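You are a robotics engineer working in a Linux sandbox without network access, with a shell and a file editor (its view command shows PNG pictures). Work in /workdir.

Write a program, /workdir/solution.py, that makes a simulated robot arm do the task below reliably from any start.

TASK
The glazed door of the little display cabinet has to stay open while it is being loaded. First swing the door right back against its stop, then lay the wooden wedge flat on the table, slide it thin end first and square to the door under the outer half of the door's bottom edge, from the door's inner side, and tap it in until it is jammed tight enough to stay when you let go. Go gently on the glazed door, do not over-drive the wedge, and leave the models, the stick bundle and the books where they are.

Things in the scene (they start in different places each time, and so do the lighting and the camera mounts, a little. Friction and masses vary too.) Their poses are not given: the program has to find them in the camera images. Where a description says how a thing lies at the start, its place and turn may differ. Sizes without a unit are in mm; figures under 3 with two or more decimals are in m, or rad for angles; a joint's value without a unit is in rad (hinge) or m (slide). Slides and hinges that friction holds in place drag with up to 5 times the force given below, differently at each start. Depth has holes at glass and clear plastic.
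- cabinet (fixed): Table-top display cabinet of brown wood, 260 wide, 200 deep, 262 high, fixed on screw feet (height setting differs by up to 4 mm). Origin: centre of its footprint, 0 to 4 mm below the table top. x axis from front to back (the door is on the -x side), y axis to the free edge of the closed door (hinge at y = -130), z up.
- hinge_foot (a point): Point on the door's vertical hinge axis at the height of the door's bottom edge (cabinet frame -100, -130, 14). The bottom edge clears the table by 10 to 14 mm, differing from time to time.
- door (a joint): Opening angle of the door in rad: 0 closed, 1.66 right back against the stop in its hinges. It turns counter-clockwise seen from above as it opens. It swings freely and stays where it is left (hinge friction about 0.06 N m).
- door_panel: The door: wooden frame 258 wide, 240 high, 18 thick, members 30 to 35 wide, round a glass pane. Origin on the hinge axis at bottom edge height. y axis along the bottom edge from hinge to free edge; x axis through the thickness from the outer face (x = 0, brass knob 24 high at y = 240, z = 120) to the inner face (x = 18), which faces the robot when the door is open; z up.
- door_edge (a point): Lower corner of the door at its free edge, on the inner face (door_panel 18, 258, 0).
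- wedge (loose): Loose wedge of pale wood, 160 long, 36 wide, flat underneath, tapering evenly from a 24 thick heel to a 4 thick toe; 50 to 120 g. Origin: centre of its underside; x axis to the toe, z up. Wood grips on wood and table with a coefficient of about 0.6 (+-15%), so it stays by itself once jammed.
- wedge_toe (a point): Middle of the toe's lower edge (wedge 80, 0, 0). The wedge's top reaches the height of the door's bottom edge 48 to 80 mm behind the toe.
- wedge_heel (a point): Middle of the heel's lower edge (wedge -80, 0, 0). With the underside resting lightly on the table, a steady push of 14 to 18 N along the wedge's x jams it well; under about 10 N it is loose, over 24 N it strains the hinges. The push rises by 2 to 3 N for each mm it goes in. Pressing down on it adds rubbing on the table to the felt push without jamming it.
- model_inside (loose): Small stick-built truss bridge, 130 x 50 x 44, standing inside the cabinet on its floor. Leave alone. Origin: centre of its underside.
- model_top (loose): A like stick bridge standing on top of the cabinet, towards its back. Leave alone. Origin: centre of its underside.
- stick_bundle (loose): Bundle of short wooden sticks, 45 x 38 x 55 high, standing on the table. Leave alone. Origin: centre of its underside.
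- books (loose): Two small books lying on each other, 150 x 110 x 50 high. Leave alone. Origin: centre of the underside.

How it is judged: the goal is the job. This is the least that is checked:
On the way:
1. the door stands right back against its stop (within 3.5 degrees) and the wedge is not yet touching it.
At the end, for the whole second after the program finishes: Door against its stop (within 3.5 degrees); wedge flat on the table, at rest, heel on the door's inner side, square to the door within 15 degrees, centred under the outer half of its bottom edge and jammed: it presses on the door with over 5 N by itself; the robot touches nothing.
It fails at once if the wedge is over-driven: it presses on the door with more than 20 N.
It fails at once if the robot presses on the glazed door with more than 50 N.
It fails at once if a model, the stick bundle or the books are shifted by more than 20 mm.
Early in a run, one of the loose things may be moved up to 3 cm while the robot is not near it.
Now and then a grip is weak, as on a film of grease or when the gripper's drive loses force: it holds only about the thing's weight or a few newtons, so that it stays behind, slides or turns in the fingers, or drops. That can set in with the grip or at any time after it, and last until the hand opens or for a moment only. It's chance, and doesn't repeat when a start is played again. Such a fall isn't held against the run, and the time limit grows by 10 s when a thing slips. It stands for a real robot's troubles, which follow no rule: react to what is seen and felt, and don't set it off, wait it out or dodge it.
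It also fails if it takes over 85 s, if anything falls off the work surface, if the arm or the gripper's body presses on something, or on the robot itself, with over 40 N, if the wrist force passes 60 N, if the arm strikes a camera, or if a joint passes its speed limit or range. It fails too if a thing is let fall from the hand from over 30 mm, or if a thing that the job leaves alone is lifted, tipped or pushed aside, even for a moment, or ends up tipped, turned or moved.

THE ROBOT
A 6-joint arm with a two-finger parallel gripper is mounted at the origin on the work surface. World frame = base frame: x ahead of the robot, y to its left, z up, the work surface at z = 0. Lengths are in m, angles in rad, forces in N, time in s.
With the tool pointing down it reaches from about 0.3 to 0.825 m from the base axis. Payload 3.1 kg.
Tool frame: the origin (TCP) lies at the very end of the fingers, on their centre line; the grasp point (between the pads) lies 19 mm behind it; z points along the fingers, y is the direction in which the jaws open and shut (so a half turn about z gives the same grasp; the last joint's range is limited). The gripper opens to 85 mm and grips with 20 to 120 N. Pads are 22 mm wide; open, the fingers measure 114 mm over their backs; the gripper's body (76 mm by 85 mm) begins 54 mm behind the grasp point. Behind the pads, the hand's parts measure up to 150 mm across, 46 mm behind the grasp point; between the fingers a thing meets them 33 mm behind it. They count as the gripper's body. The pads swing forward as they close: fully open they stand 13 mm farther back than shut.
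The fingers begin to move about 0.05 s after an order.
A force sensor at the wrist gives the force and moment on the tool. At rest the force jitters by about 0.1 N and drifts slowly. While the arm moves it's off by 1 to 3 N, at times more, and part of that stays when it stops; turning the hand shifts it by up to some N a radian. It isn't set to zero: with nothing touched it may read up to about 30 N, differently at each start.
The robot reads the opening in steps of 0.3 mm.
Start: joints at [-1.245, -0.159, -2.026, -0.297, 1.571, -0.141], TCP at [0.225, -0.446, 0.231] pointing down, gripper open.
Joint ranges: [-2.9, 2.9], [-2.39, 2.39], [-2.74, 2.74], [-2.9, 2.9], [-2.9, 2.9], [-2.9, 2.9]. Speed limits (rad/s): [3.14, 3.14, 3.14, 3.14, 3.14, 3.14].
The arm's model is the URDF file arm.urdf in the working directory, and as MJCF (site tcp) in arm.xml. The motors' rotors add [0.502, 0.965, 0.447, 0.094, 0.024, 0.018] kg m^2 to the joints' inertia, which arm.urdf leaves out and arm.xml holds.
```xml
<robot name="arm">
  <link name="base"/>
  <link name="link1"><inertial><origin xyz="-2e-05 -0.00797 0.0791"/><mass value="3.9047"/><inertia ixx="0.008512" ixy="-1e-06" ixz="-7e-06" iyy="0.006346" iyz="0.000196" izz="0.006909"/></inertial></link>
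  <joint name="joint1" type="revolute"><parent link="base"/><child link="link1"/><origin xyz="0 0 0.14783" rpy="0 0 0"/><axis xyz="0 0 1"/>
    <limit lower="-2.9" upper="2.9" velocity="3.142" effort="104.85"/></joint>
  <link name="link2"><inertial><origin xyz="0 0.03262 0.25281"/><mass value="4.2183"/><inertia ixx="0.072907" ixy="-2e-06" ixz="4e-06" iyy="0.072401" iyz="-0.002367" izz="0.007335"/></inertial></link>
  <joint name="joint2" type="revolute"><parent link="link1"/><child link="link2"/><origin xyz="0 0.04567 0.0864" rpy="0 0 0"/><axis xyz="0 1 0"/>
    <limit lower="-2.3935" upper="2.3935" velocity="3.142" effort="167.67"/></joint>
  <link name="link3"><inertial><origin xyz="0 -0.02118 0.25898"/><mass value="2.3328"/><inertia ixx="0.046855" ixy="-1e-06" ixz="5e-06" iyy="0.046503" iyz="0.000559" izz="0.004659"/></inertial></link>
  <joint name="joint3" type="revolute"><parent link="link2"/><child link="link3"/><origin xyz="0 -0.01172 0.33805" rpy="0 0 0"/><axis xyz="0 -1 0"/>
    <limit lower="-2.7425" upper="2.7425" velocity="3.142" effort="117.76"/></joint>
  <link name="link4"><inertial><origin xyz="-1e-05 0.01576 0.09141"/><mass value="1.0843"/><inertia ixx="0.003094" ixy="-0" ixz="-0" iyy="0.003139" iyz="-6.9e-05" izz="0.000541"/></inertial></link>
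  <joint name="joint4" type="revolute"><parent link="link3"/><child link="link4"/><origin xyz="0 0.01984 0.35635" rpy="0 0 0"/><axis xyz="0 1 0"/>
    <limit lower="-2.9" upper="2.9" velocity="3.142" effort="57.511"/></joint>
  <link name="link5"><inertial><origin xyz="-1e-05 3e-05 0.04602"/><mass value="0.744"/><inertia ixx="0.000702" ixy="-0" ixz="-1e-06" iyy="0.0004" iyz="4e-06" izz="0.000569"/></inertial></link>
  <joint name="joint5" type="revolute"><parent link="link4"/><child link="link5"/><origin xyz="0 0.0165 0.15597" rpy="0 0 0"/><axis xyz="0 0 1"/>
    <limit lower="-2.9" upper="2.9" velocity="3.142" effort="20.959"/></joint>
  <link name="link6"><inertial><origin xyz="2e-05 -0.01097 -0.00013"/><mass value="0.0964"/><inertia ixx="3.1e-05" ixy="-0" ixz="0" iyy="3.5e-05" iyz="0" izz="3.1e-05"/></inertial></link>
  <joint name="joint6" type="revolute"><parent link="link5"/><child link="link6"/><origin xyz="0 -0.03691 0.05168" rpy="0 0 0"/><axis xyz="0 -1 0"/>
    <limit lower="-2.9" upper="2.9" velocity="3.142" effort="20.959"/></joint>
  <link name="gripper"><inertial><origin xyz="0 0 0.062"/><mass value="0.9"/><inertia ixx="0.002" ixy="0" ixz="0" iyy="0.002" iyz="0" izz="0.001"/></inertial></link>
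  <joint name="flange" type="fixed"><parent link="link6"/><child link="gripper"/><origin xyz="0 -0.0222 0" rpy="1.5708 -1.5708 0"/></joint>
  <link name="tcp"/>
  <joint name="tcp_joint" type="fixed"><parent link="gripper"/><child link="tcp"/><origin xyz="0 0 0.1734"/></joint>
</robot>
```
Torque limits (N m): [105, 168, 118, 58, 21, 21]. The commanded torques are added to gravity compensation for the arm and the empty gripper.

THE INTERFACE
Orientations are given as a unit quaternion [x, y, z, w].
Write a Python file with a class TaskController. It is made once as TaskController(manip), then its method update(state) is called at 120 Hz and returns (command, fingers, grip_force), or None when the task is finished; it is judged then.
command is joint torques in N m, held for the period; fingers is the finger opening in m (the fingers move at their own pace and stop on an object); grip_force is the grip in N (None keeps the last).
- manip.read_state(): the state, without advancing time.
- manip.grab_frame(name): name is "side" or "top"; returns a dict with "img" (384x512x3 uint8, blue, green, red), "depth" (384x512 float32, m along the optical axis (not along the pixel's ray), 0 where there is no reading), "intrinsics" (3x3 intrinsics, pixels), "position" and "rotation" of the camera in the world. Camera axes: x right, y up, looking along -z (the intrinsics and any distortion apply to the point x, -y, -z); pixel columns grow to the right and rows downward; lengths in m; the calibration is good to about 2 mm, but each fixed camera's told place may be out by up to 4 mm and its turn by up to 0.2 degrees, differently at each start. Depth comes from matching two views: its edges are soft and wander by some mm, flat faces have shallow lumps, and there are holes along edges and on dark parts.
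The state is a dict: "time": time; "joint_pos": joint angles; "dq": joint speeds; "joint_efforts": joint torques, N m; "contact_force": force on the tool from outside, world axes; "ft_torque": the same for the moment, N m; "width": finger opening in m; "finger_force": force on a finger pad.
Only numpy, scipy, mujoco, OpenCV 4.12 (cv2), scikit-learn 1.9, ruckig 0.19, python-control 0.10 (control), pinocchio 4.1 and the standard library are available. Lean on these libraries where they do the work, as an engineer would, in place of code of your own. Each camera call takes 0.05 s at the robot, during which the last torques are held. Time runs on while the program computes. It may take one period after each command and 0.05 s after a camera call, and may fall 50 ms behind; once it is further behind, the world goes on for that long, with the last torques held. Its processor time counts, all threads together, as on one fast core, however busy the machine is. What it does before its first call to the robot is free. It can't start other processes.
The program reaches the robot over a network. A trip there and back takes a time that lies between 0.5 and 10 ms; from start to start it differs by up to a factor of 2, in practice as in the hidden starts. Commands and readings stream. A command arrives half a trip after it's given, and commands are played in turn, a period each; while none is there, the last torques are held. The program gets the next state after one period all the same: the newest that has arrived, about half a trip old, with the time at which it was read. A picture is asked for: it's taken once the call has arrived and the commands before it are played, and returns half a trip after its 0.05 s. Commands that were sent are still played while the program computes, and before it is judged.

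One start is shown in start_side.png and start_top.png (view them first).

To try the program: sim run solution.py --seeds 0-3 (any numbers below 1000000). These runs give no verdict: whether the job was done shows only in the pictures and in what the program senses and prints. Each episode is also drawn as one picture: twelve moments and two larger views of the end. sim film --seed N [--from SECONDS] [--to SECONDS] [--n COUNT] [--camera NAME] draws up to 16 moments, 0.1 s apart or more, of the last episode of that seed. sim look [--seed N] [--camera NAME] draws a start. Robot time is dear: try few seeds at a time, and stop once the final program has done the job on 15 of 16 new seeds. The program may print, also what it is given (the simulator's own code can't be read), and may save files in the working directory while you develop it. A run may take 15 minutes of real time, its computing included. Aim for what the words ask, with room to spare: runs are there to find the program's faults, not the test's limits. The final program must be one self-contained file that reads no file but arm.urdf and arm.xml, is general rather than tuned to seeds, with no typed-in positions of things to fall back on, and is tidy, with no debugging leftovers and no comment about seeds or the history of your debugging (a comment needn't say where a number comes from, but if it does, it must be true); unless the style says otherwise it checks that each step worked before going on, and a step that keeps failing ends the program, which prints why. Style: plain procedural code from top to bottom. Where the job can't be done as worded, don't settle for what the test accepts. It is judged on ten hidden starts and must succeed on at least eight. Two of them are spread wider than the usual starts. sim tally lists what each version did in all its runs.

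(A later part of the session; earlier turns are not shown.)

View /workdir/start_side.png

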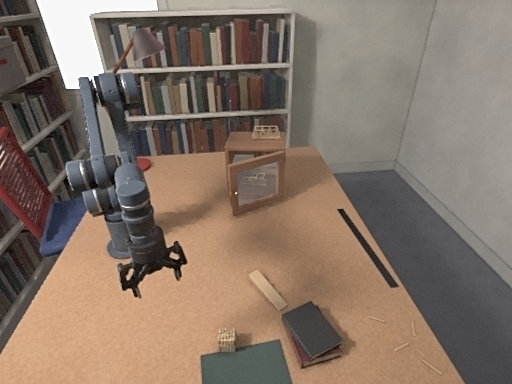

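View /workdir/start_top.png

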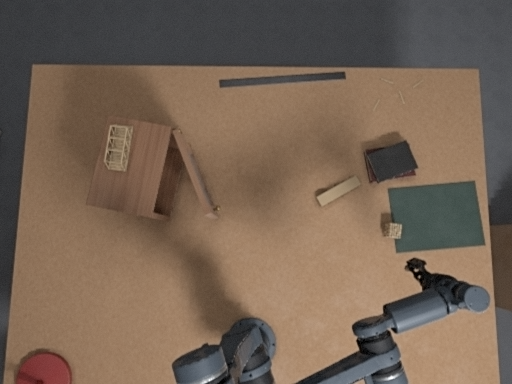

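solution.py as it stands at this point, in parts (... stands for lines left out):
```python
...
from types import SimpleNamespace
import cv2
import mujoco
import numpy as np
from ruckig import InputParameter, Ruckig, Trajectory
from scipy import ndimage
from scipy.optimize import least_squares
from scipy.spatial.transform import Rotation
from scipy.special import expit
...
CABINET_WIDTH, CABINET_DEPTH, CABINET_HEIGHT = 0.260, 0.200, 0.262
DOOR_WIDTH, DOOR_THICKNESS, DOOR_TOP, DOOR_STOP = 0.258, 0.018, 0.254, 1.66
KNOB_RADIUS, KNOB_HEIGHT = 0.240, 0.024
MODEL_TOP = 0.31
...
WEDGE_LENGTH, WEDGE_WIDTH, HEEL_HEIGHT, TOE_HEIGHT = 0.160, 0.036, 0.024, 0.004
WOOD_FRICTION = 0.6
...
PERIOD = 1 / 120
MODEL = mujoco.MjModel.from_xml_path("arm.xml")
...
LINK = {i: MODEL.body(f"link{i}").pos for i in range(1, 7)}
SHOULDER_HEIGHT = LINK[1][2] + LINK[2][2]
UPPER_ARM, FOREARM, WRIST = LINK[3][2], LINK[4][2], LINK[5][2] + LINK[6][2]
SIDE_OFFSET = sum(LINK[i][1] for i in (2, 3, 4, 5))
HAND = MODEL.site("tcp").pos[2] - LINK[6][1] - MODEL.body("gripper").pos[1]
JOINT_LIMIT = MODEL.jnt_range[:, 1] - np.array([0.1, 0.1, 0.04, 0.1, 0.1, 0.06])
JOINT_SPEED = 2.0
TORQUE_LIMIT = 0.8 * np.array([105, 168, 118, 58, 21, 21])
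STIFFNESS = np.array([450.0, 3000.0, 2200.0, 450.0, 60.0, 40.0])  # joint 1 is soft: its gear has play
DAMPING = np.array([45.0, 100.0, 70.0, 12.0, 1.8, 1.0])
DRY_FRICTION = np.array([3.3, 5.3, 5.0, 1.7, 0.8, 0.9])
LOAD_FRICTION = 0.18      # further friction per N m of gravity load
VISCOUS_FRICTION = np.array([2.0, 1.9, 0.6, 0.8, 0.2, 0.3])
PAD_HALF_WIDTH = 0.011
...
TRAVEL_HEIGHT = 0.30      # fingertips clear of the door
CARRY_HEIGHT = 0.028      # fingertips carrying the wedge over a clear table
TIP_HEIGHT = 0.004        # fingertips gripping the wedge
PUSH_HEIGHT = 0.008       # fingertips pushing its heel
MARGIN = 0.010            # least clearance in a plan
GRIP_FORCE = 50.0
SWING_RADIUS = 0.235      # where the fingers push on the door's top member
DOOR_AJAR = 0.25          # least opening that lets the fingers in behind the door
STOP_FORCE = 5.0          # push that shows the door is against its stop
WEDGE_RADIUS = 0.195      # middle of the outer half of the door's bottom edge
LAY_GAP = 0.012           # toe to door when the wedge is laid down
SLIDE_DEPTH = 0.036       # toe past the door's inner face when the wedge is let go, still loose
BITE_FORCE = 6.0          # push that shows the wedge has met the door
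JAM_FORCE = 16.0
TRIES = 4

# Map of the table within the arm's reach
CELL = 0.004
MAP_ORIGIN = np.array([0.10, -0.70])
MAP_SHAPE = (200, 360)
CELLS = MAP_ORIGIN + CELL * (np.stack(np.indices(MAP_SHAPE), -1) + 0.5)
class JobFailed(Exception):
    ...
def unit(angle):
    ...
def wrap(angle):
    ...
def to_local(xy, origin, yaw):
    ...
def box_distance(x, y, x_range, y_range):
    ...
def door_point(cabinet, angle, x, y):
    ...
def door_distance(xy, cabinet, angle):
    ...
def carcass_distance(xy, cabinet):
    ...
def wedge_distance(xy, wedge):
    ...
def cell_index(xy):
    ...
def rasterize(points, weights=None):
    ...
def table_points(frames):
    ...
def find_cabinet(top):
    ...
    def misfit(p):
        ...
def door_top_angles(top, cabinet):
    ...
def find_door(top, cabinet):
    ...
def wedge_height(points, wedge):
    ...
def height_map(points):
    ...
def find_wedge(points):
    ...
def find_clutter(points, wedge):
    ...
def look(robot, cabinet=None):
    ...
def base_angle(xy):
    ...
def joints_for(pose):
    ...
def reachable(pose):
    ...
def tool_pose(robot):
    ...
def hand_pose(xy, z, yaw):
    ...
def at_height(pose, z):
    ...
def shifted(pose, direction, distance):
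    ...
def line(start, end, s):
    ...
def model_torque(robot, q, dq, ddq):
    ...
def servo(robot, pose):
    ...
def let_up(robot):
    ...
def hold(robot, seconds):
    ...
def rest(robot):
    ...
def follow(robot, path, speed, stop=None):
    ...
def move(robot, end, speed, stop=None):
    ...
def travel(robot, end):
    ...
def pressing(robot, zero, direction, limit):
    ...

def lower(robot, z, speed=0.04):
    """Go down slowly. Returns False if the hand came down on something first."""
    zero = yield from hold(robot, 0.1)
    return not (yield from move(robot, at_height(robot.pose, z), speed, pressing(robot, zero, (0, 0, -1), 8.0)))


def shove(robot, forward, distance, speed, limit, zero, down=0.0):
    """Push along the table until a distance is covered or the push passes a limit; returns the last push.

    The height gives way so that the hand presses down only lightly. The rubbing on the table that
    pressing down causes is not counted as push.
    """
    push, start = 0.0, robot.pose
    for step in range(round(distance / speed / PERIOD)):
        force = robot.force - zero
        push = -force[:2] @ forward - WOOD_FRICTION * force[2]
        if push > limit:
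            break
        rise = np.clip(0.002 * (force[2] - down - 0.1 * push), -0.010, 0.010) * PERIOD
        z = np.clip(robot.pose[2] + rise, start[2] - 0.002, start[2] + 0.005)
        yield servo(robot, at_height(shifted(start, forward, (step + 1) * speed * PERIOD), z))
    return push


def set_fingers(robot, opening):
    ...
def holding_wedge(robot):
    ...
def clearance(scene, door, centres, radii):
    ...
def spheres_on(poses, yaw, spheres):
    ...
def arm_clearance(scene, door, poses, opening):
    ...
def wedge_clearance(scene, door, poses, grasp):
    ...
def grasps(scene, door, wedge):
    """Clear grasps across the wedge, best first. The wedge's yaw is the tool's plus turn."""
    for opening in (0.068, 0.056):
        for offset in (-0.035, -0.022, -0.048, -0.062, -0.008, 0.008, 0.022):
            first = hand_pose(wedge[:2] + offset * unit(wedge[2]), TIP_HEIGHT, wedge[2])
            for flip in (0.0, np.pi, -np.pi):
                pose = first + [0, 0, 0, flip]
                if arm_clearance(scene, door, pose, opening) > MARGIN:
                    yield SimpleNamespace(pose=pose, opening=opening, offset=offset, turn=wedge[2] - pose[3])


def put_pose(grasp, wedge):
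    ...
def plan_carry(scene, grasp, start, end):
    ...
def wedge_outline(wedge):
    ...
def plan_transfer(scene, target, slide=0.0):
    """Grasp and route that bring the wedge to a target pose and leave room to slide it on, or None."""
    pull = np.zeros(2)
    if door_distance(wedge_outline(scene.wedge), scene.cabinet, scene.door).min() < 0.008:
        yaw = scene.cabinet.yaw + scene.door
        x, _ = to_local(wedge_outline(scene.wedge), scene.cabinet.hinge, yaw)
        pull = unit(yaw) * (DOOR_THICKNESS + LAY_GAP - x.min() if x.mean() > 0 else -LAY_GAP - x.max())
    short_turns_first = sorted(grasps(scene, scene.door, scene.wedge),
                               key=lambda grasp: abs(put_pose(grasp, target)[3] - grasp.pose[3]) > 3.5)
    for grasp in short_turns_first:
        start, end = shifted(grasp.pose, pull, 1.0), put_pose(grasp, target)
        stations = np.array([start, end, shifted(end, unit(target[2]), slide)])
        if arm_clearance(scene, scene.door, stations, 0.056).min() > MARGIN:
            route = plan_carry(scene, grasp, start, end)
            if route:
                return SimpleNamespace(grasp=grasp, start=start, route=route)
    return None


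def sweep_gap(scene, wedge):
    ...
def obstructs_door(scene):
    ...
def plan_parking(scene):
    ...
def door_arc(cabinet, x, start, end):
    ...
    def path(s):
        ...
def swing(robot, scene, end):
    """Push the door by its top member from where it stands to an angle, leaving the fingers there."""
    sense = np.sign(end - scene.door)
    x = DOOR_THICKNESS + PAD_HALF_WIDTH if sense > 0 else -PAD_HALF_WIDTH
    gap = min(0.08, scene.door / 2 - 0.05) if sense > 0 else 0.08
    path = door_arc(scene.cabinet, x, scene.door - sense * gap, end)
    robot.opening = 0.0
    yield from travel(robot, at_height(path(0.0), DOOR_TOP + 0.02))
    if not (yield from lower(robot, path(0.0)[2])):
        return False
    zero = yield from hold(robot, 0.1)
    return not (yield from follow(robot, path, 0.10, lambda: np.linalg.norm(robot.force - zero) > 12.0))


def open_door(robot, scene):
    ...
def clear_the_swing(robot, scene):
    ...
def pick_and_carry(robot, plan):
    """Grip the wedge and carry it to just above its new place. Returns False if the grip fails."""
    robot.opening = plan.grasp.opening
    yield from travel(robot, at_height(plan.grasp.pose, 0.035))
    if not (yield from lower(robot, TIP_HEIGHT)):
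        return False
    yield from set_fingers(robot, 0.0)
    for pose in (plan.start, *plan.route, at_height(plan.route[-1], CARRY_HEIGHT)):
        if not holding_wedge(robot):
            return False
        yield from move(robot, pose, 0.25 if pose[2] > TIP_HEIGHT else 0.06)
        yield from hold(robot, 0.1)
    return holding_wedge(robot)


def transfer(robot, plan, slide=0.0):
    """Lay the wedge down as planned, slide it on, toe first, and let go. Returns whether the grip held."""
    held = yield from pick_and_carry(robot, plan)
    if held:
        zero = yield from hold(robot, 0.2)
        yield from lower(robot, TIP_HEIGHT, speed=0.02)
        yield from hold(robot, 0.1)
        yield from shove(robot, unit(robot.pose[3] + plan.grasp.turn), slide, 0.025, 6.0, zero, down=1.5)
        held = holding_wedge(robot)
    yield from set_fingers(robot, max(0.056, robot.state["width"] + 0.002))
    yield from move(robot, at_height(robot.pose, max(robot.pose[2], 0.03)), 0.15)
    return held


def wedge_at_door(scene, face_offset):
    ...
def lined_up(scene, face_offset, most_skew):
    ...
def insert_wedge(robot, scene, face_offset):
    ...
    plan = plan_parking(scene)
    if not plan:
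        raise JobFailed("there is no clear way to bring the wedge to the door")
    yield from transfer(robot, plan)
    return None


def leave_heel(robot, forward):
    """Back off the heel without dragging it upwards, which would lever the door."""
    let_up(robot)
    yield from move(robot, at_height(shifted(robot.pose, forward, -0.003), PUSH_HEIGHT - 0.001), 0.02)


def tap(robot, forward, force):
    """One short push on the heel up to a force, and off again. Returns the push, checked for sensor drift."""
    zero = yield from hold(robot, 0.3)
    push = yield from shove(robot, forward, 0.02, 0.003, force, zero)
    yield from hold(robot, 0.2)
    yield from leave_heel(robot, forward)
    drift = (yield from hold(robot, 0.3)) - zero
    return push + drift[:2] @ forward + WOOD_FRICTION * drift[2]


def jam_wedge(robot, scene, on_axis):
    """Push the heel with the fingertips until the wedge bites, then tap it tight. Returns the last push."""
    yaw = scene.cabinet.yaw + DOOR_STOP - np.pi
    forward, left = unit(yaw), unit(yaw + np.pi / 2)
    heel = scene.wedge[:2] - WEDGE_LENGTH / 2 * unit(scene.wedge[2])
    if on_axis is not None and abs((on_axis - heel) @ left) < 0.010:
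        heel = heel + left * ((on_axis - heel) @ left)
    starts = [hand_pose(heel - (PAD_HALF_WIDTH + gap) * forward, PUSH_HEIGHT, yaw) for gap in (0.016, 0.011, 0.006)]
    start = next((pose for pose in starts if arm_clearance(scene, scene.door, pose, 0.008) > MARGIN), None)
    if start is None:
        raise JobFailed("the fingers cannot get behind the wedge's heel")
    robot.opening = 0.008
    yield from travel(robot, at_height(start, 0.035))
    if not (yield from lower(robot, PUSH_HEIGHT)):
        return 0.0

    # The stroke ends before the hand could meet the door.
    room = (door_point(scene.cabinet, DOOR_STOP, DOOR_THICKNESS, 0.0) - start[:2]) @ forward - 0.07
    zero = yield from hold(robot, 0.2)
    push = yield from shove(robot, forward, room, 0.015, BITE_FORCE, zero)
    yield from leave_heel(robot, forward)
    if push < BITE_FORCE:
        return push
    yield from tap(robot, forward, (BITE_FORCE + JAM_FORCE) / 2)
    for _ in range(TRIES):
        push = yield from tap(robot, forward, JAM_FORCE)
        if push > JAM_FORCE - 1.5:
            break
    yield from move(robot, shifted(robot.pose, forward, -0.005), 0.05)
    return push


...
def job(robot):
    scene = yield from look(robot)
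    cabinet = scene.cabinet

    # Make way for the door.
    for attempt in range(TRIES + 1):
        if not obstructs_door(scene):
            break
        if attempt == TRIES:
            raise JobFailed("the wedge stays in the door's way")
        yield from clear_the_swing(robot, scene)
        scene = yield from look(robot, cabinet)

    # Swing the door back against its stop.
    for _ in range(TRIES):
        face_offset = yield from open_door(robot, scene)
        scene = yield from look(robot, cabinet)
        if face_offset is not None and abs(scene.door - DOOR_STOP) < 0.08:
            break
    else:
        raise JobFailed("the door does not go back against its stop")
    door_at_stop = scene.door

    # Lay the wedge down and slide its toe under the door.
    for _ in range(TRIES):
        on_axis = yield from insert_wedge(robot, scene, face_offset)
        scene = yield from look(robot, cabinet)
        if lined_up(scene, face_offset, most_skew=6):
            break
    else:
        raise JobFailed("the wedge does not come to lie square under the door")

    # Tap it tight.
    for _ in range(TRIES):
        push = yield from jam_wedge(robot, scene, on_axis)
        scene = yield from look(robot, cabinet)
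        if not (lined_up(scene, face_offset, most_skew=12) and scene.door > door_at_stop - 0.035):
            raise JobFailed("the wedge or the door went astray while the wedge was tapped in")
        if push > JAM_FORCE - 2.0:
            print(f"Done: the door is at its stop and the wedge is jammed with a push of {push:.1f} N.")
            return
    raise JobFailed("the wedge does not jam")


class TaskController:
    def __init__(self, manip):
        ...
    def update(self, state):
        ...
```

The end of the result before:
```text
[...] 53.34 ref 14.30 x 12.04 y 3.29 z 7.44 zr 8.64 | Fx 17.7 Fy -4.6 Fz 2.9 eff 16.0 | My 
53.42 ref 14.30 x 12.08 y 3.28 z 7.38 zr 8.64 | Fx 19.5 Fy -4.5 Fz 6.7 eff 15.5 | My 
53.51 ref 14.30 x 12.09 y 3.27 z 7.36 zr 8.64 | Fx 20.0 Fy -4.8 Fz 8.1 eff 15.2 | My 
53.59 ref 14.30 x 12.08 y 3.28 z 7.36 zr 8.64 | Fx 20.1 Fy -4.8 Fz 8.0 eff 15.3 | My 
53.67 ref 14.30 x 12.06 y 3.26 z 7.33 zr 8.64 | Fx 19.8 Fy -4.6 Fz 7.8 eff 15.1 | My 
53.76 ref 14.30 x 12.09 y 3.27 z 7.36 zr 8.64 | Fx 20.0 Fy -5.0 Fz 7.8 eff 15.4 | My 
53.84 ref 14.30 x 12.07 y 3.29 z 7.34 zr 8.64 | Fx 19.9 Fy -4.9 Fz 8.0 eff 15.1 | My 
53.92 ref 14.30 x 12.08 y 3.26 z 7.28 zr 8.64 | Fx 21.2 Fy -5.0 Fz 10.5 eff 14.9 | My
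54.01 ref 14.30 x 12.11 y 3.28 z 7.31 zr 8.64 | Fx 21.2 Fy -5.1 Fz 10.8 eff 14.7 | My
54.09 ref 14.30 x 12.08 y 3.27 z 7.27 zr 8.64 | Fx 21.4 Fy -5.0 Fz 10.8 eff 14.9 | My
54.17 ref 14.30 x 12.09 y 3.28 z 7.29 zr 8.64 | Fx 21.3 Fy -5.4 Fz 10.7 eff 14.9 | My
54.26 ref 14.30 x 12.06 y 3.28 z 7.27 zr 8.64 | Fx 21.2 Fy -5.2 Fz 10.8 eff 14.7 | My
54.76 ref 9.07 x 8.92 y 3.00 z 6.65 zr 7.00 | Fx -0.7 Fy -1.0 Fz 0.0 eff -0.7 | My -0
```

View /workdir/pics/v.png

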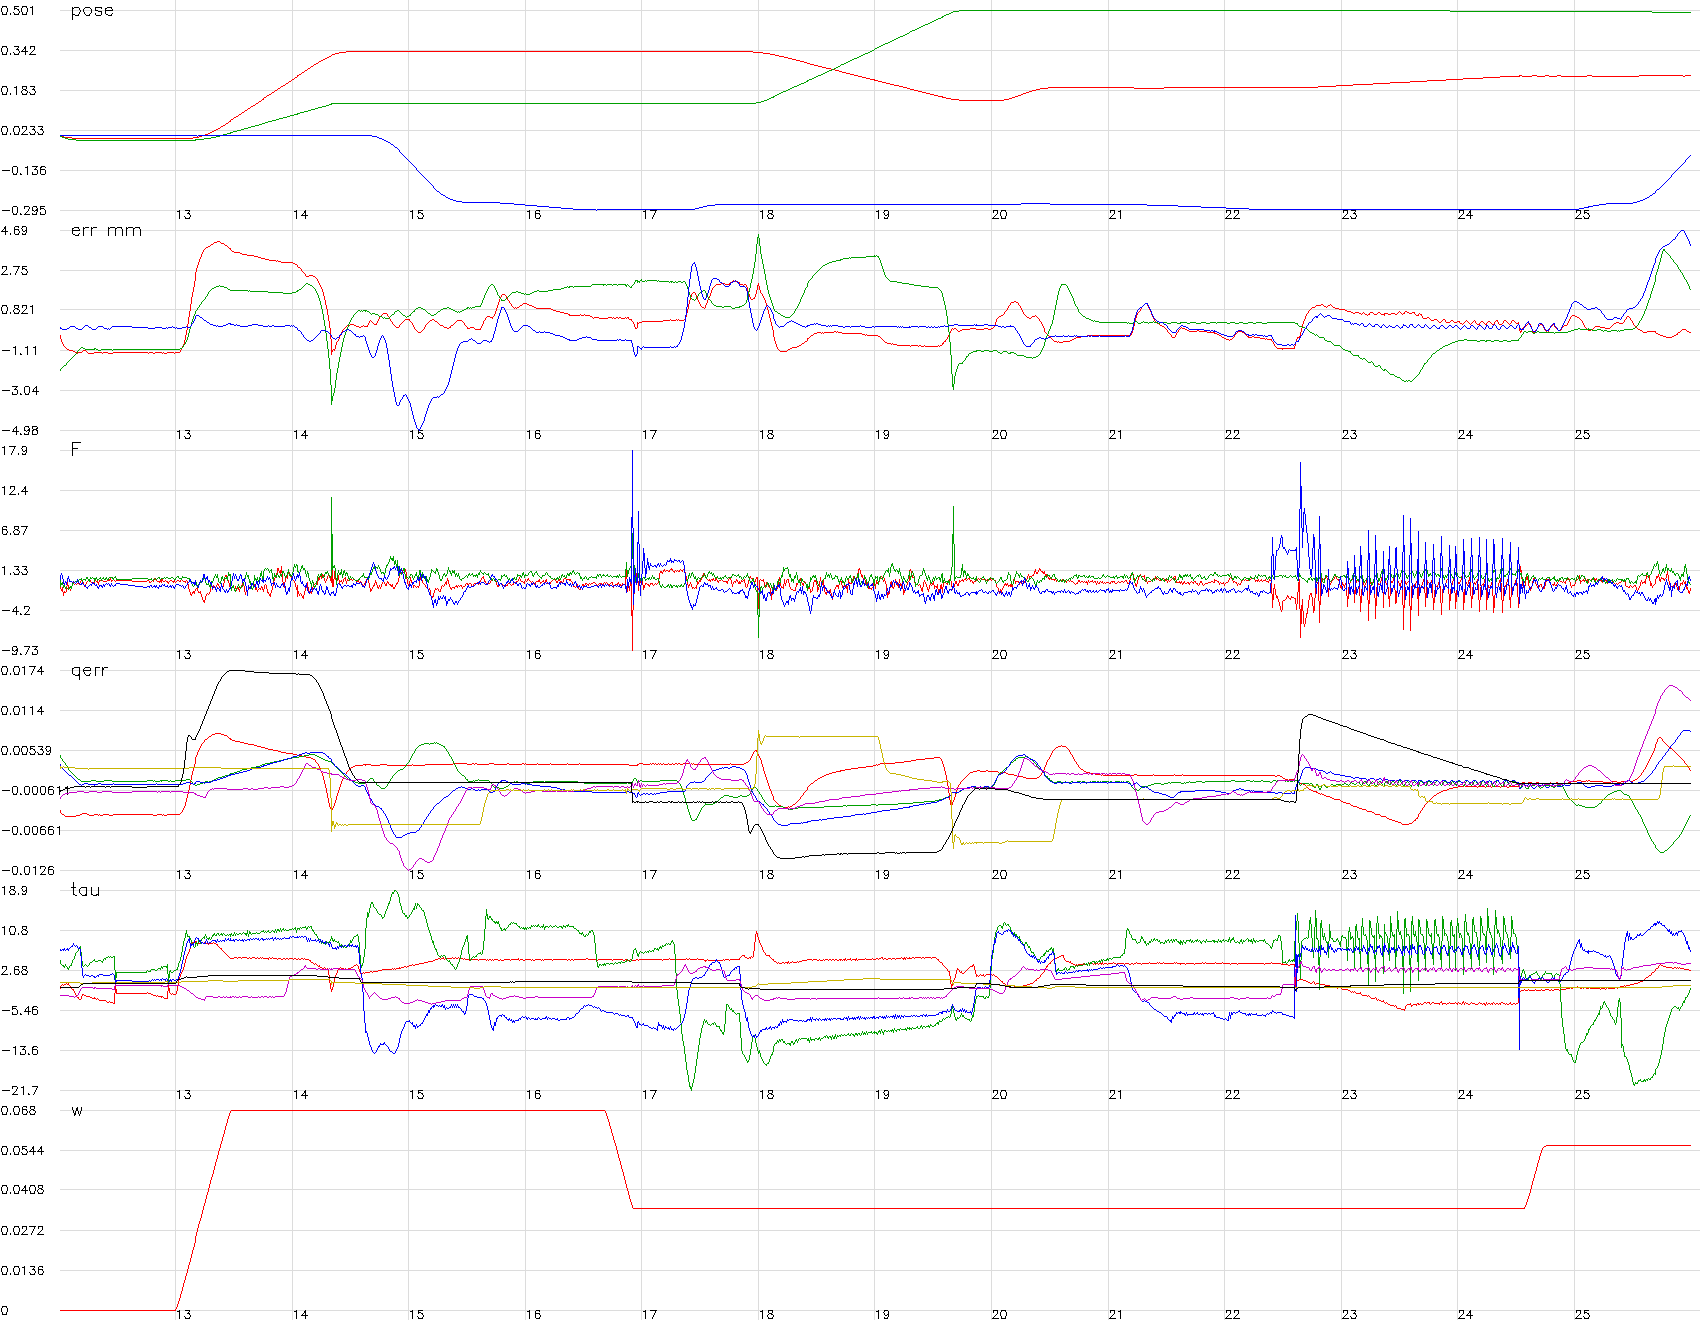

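```bash
cd /workdir; python3 - <<'E'
s=open('solution.py').read()
def rep(a,b,n=1):
    global s
    assert s.count(a)==n,a
    s=s.replace(a,b)
rep("zero, down=0.0):","zero, down=0.0, give=0.002):")
rep("np.clip(0.002 * (force","np.clip(give * (force")
rep("""The height gives way so that the hand presses down only lightly. The rubbing on the table that
    pressing down causes is not counted as push.""","""The height gives way (give, in m/s per N) so that the hand presses down only lightly. The rubbing
    on the table that pressing down causes is not counted as push.""")
rep("        yield from shove(robot, unit(robot.pose[3] + plan.grasp.turn), slide, 0.025, 6.0, zero, down=1.5)\n",
    "        forward = unit(robot.pose[3] + plan.grasp.turn)\n        yield from shove(robot, forward, slide, 0.025, BITE_FORCE, zero, down=1.5, give=0.0006)\n")
rep("JAM_FORCE = 16.0","JAM_FORCE = 15.5")
rep("push > JAM_FORCE - 1.5","push > JAM_FORCE - 1.0")
rep("push > JAM_FORCE - 2.0","push > JAM_FORCE - 1.5")
rep("most_skew=6","most_skew=8")
rep("(0.068, 0.056):","(0.068, 0.056, 0.048):")
rep("scene.door, stations, 0.056)","scene.door, stations, grasp.opening)")
rep("max(0.056, robot.state[\"width\"] + 0.002)","plan.grasp.opening")
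rep('''    if not (yield from lower(robot, path(0.0)[2])):
        return False
    zero = yield from hold(robot, 0.1)
    return not (yield from follow(robot, path, 0.10, lambda: np.linalg.norm(robot.force - zero) > 12.0))
''','''    if (yield from lower(robot, path(0.0)[2])):
        zero = yield from hold(robot, 0.1)
        if not (yield from follow(robot, path, 0.10, lambda: np.linalg.norm(robot.force - zero) > 12.0)):
            return True
    let_up(robot)
    yield from move(robot, at_height(robot.pose, TRAVEL_HEIGHT), 0.1)
    return False
''')
rep('to an angle, leaving the fingers there."""','to an angle. Returns False if the hand was blocked."""')
open('solution.py','w').write(s)
E
cat > t5.py <<'E'
import time,sys,collections,solution as S
from solution import *
np.set_printoptions(precision=3,suppress=True)
rng=np.random.default_rng(1);W=float(sys.argv[1]);res=collections.Counter();tm=[]
U=lambda c,h:c+W*h*rng.uniform(-1,1)
def stub(name,fn):
    def g(*a,**k):
        return fn(*a,**k)
        yield
    setattr(S,name,g)
def run(g):
    try: next(g)
    except StopIteration as e: return e.value
n=0
while n<int(sys.argv[2]):
    yaw=U(np.pi/2,.2);c=np.array([U(.5,.045),U(.33,.09)])
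    cab=SimpleNamespace(yaw=yaw,hinge=c-.1*unit(yaw)-.13*unit(yaw+np.pi/2))
    w=np.array([U(.48,.08),U(-.21,.125),rng.uniform(-np.pi,np.pi)])
    b=np.array([U(.61,.03),U(-.44,.03),rng.uniform(0,3)]);u=np.array([U(.43,.03),U(-.46,.06),rng.uniform(0,3)])
    d=np.minimum(box_distance(*to_local(CELLS,b,b[2]),(-.082,.082),(-.065,.065)),box_distance(*to_local(CELLS,u,u[2]),(-.026,.026),(-.023,.023)))
    sc=SimpleNamespace(cabinet=cab,door=U(.77,.2),wedge=w,clutter=np.maximum(d,0))
    o=wedge_outline(w)
    if sc.clutter[cell_index(o)].min()<.015 or door_distance(o,cab,sc.door).min()<.02 or carcass_distance(o,cab).min()<.02: continue
    n+=1;ev=[];d0=sc.door;w0=w.copy()
    def tr(robot,plan,slide=0.):
        e=plan.route[-1];y=e[3]+plan.grasp.turn
        sc.wedge=np.array([*(e[:2]+(slide-plan.grasp.offset)*unit(y)),y]);ev.append(('in' if slide else 'park')+('' if e[2]<.03 else '^' if e[2]<.1 else '^^'));return True
    def sw(robot,scene,end):
        p=door_arc(cab,0.03 if end>scene.door else -.011,scene.door-.08*np.sign(end-scene.door),end)(np.linspace(0,1,20))
        if not reachable(p).all(): raise JobFailed('arc')
        sc.door=end;ev.append('swing');return True
    def od(robot,scene): sw(robot,scene,DOOR_STOP);return 0.
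    stub('transfer',tr);stub('swing',sw);stub('open_door',od);stub('look',lambda *a:sc)
    for f in('move','travel','leave_heel'):stub(f,lambda *a,**k:None)
    stub('lower',lambda *a:True);stub('hold',lambda *a:np.zeros(3));stub('shove',lambda *a:7.);stub('tap',lambda *a:16.)
    S.print=lambda *a:None
    t=time.process_time()
    try: run(S.job(SimpleNamespace(pose=np.zeros(4))));res[' '.join(ev)]+=1
    except JobFailed as e: res['FAIL '+str(e)]+=1;print(e,ev,cab.hinge,round(yaw,2),round(d0,2),w0,sc.clutter[cell_index(o)].min().round(3))
    tm.append(time.process_time()-t)
for k,v in res.most_common():print(v,k)
print(np.percentile(tm,[50,90,99,100]))
E
export OMP_NUM_THREADS=1; python3 t5.py 1 300 >a.txt & python3 t5.py 1.5 300 > b.txt & 
for s in $(seq 20 49); do sim look --seed $s --camera top >/dev/null; done; wait; cat a.txt b.txt
python3 -c "
import cv2,numpy as np
I=[cv2.imread(f'pics/look_{i}.png')[50:300,50:450] for i in range(20,50)]
cv2.imwrite('pics/m.png',np.vstack([np.hstack(I[k*5:k*5+5]) for k in range(6)]))"
```

View /workdir/pics/m.png

```text
arc [] [0.657 0.3  ] 1.43 0.59 [ 0.525 -0.26  -1.971] 0.045
239 swing in
33 park swing in
26 swing park in
1 swing park^ in
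1 FAIL arc
[0.087 0.206 0.537 0.624]
arc [] [0.628 0.343] 1.46 0.6 [ 0.546 -0.101  1.629] 0.138
arc ['park'] [0.579 0.287] 1.44 0.52 [ 0.529 -0.074 -2.222] 0.211
arc ['swing', 'park'] [0.578 0.107] 1.5 0.55 [ 0.569 -0.072 -0.246] 0.201
arc [] [0.663 0.25 ] 1.34 0.52 [ 0.375 -0.083  2.965] 0.25
arc [] [0.553 0.331] 1.34 0.66 [ 0.557 -0.087  2.728] 0.213
arc [] [0.654 0.231] 1.31 0.56 [ 0.406 -0.267  0.488] 0.054
arc [] [0.614 0.254] 1.36 0.49 [ 0.549 -0.194  0.874] 0.118
the fingers cannot get behind the wedge's heel ['park', 'swing', 'in^^'] [0.538 0.175] 1.3 0.6 [ 0.468 -0.087 -2.329] 0.266
arc [] [0.536 0.226] 1.32 0.61 [ 0.41  -0.097 -2.984] 0.273
arc [] [0.579 0.179] 1.35 0.48 [ 0.545 -0.14   0.231] 0.219
arc [] [0.595 0.306] 1.43 0.6 [ 0.407 -0.189 -1.807] 0.202
the fingers cannot get behind the wedge's heel ['swing', 'in^^'] [0.539 0.208] 1.33 0.68 [ 0.541 -0.348 -1.873] 0.023
arc [] [0.577 0.114] 1.28 0.49 [ 0.481 -0.348  0.796] 0.023
arc [] [0.558 0.236] 1.4 0.55 [ 0.553 -0.128  1.306] 0.176
the wedge lies in the door's way and cannot be picked up there [] [0.582 0.114] 1.61 0.61 [ 0.531 -0.063 -0.374] 0.19
arc [] [0.585 0.316] 1.55 0.5 [ 0.487 -0.158  2.296] 0.148
arc [] [0.573 0.315] 1.42 0.58 [ 0.497 -0.136  2.498] 0.136
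arc ['swing', 'park'] [0.571 0.183] 1.52 0.92 [ 0.525 -0.041 -1.298] 0.208
arc ['swing', 'park'] [0.582 0.11 ] 1.28 0.77 [ 0.53  -0.102 -2.252] 0.23
arc [] [0.654 0.328] 1.44 0.51 [ 0.594 -0.03   0.242] 0.29
arc ['swing', 'park'] [0.627 0.146] 1.33 0.71 [ 0.57  -0.035 -0.311] 0.224
the wedge does not come to lie square under the door ['park', 'swing', 'park', 'park', 'park', 'park'] [0.547 0.147] 1.4 0.89 [ 0.562 -0.161  1.73 ] 0.093
195 swing in
45 park swing in
26 swing park in
18 FAIL arc
5 swing park swing in
3 swing in^^
3 swing in^
2 FAIL the fingers cannot get behind the wedge's heel
1 park swing in^
1 FAIL the wedge lies in the door's way and cannot be picked up there
1 FAIL the wedge does not come to lie square under the door
[0.074 0.313 0.933 1.469]
[ WARN:0@0.265] global loadsave.cpp:275 findDecoder imread_('pics/look_43.png'): can't open/read file: check file path/integrity
Traceback (most recent call last):
  File "<string>", line 3, in <module>
    I=[cv2.imread(f'pics/look_{i}.png')[50:300,50:450] for i in range(20,50)]
       ~~~~~~~~~~~~~~~~~~~~~~~~~~~~~~~~^^^^^^^^^^^^^^^
TypeError: 'NoneType' object is not subscriptable
```

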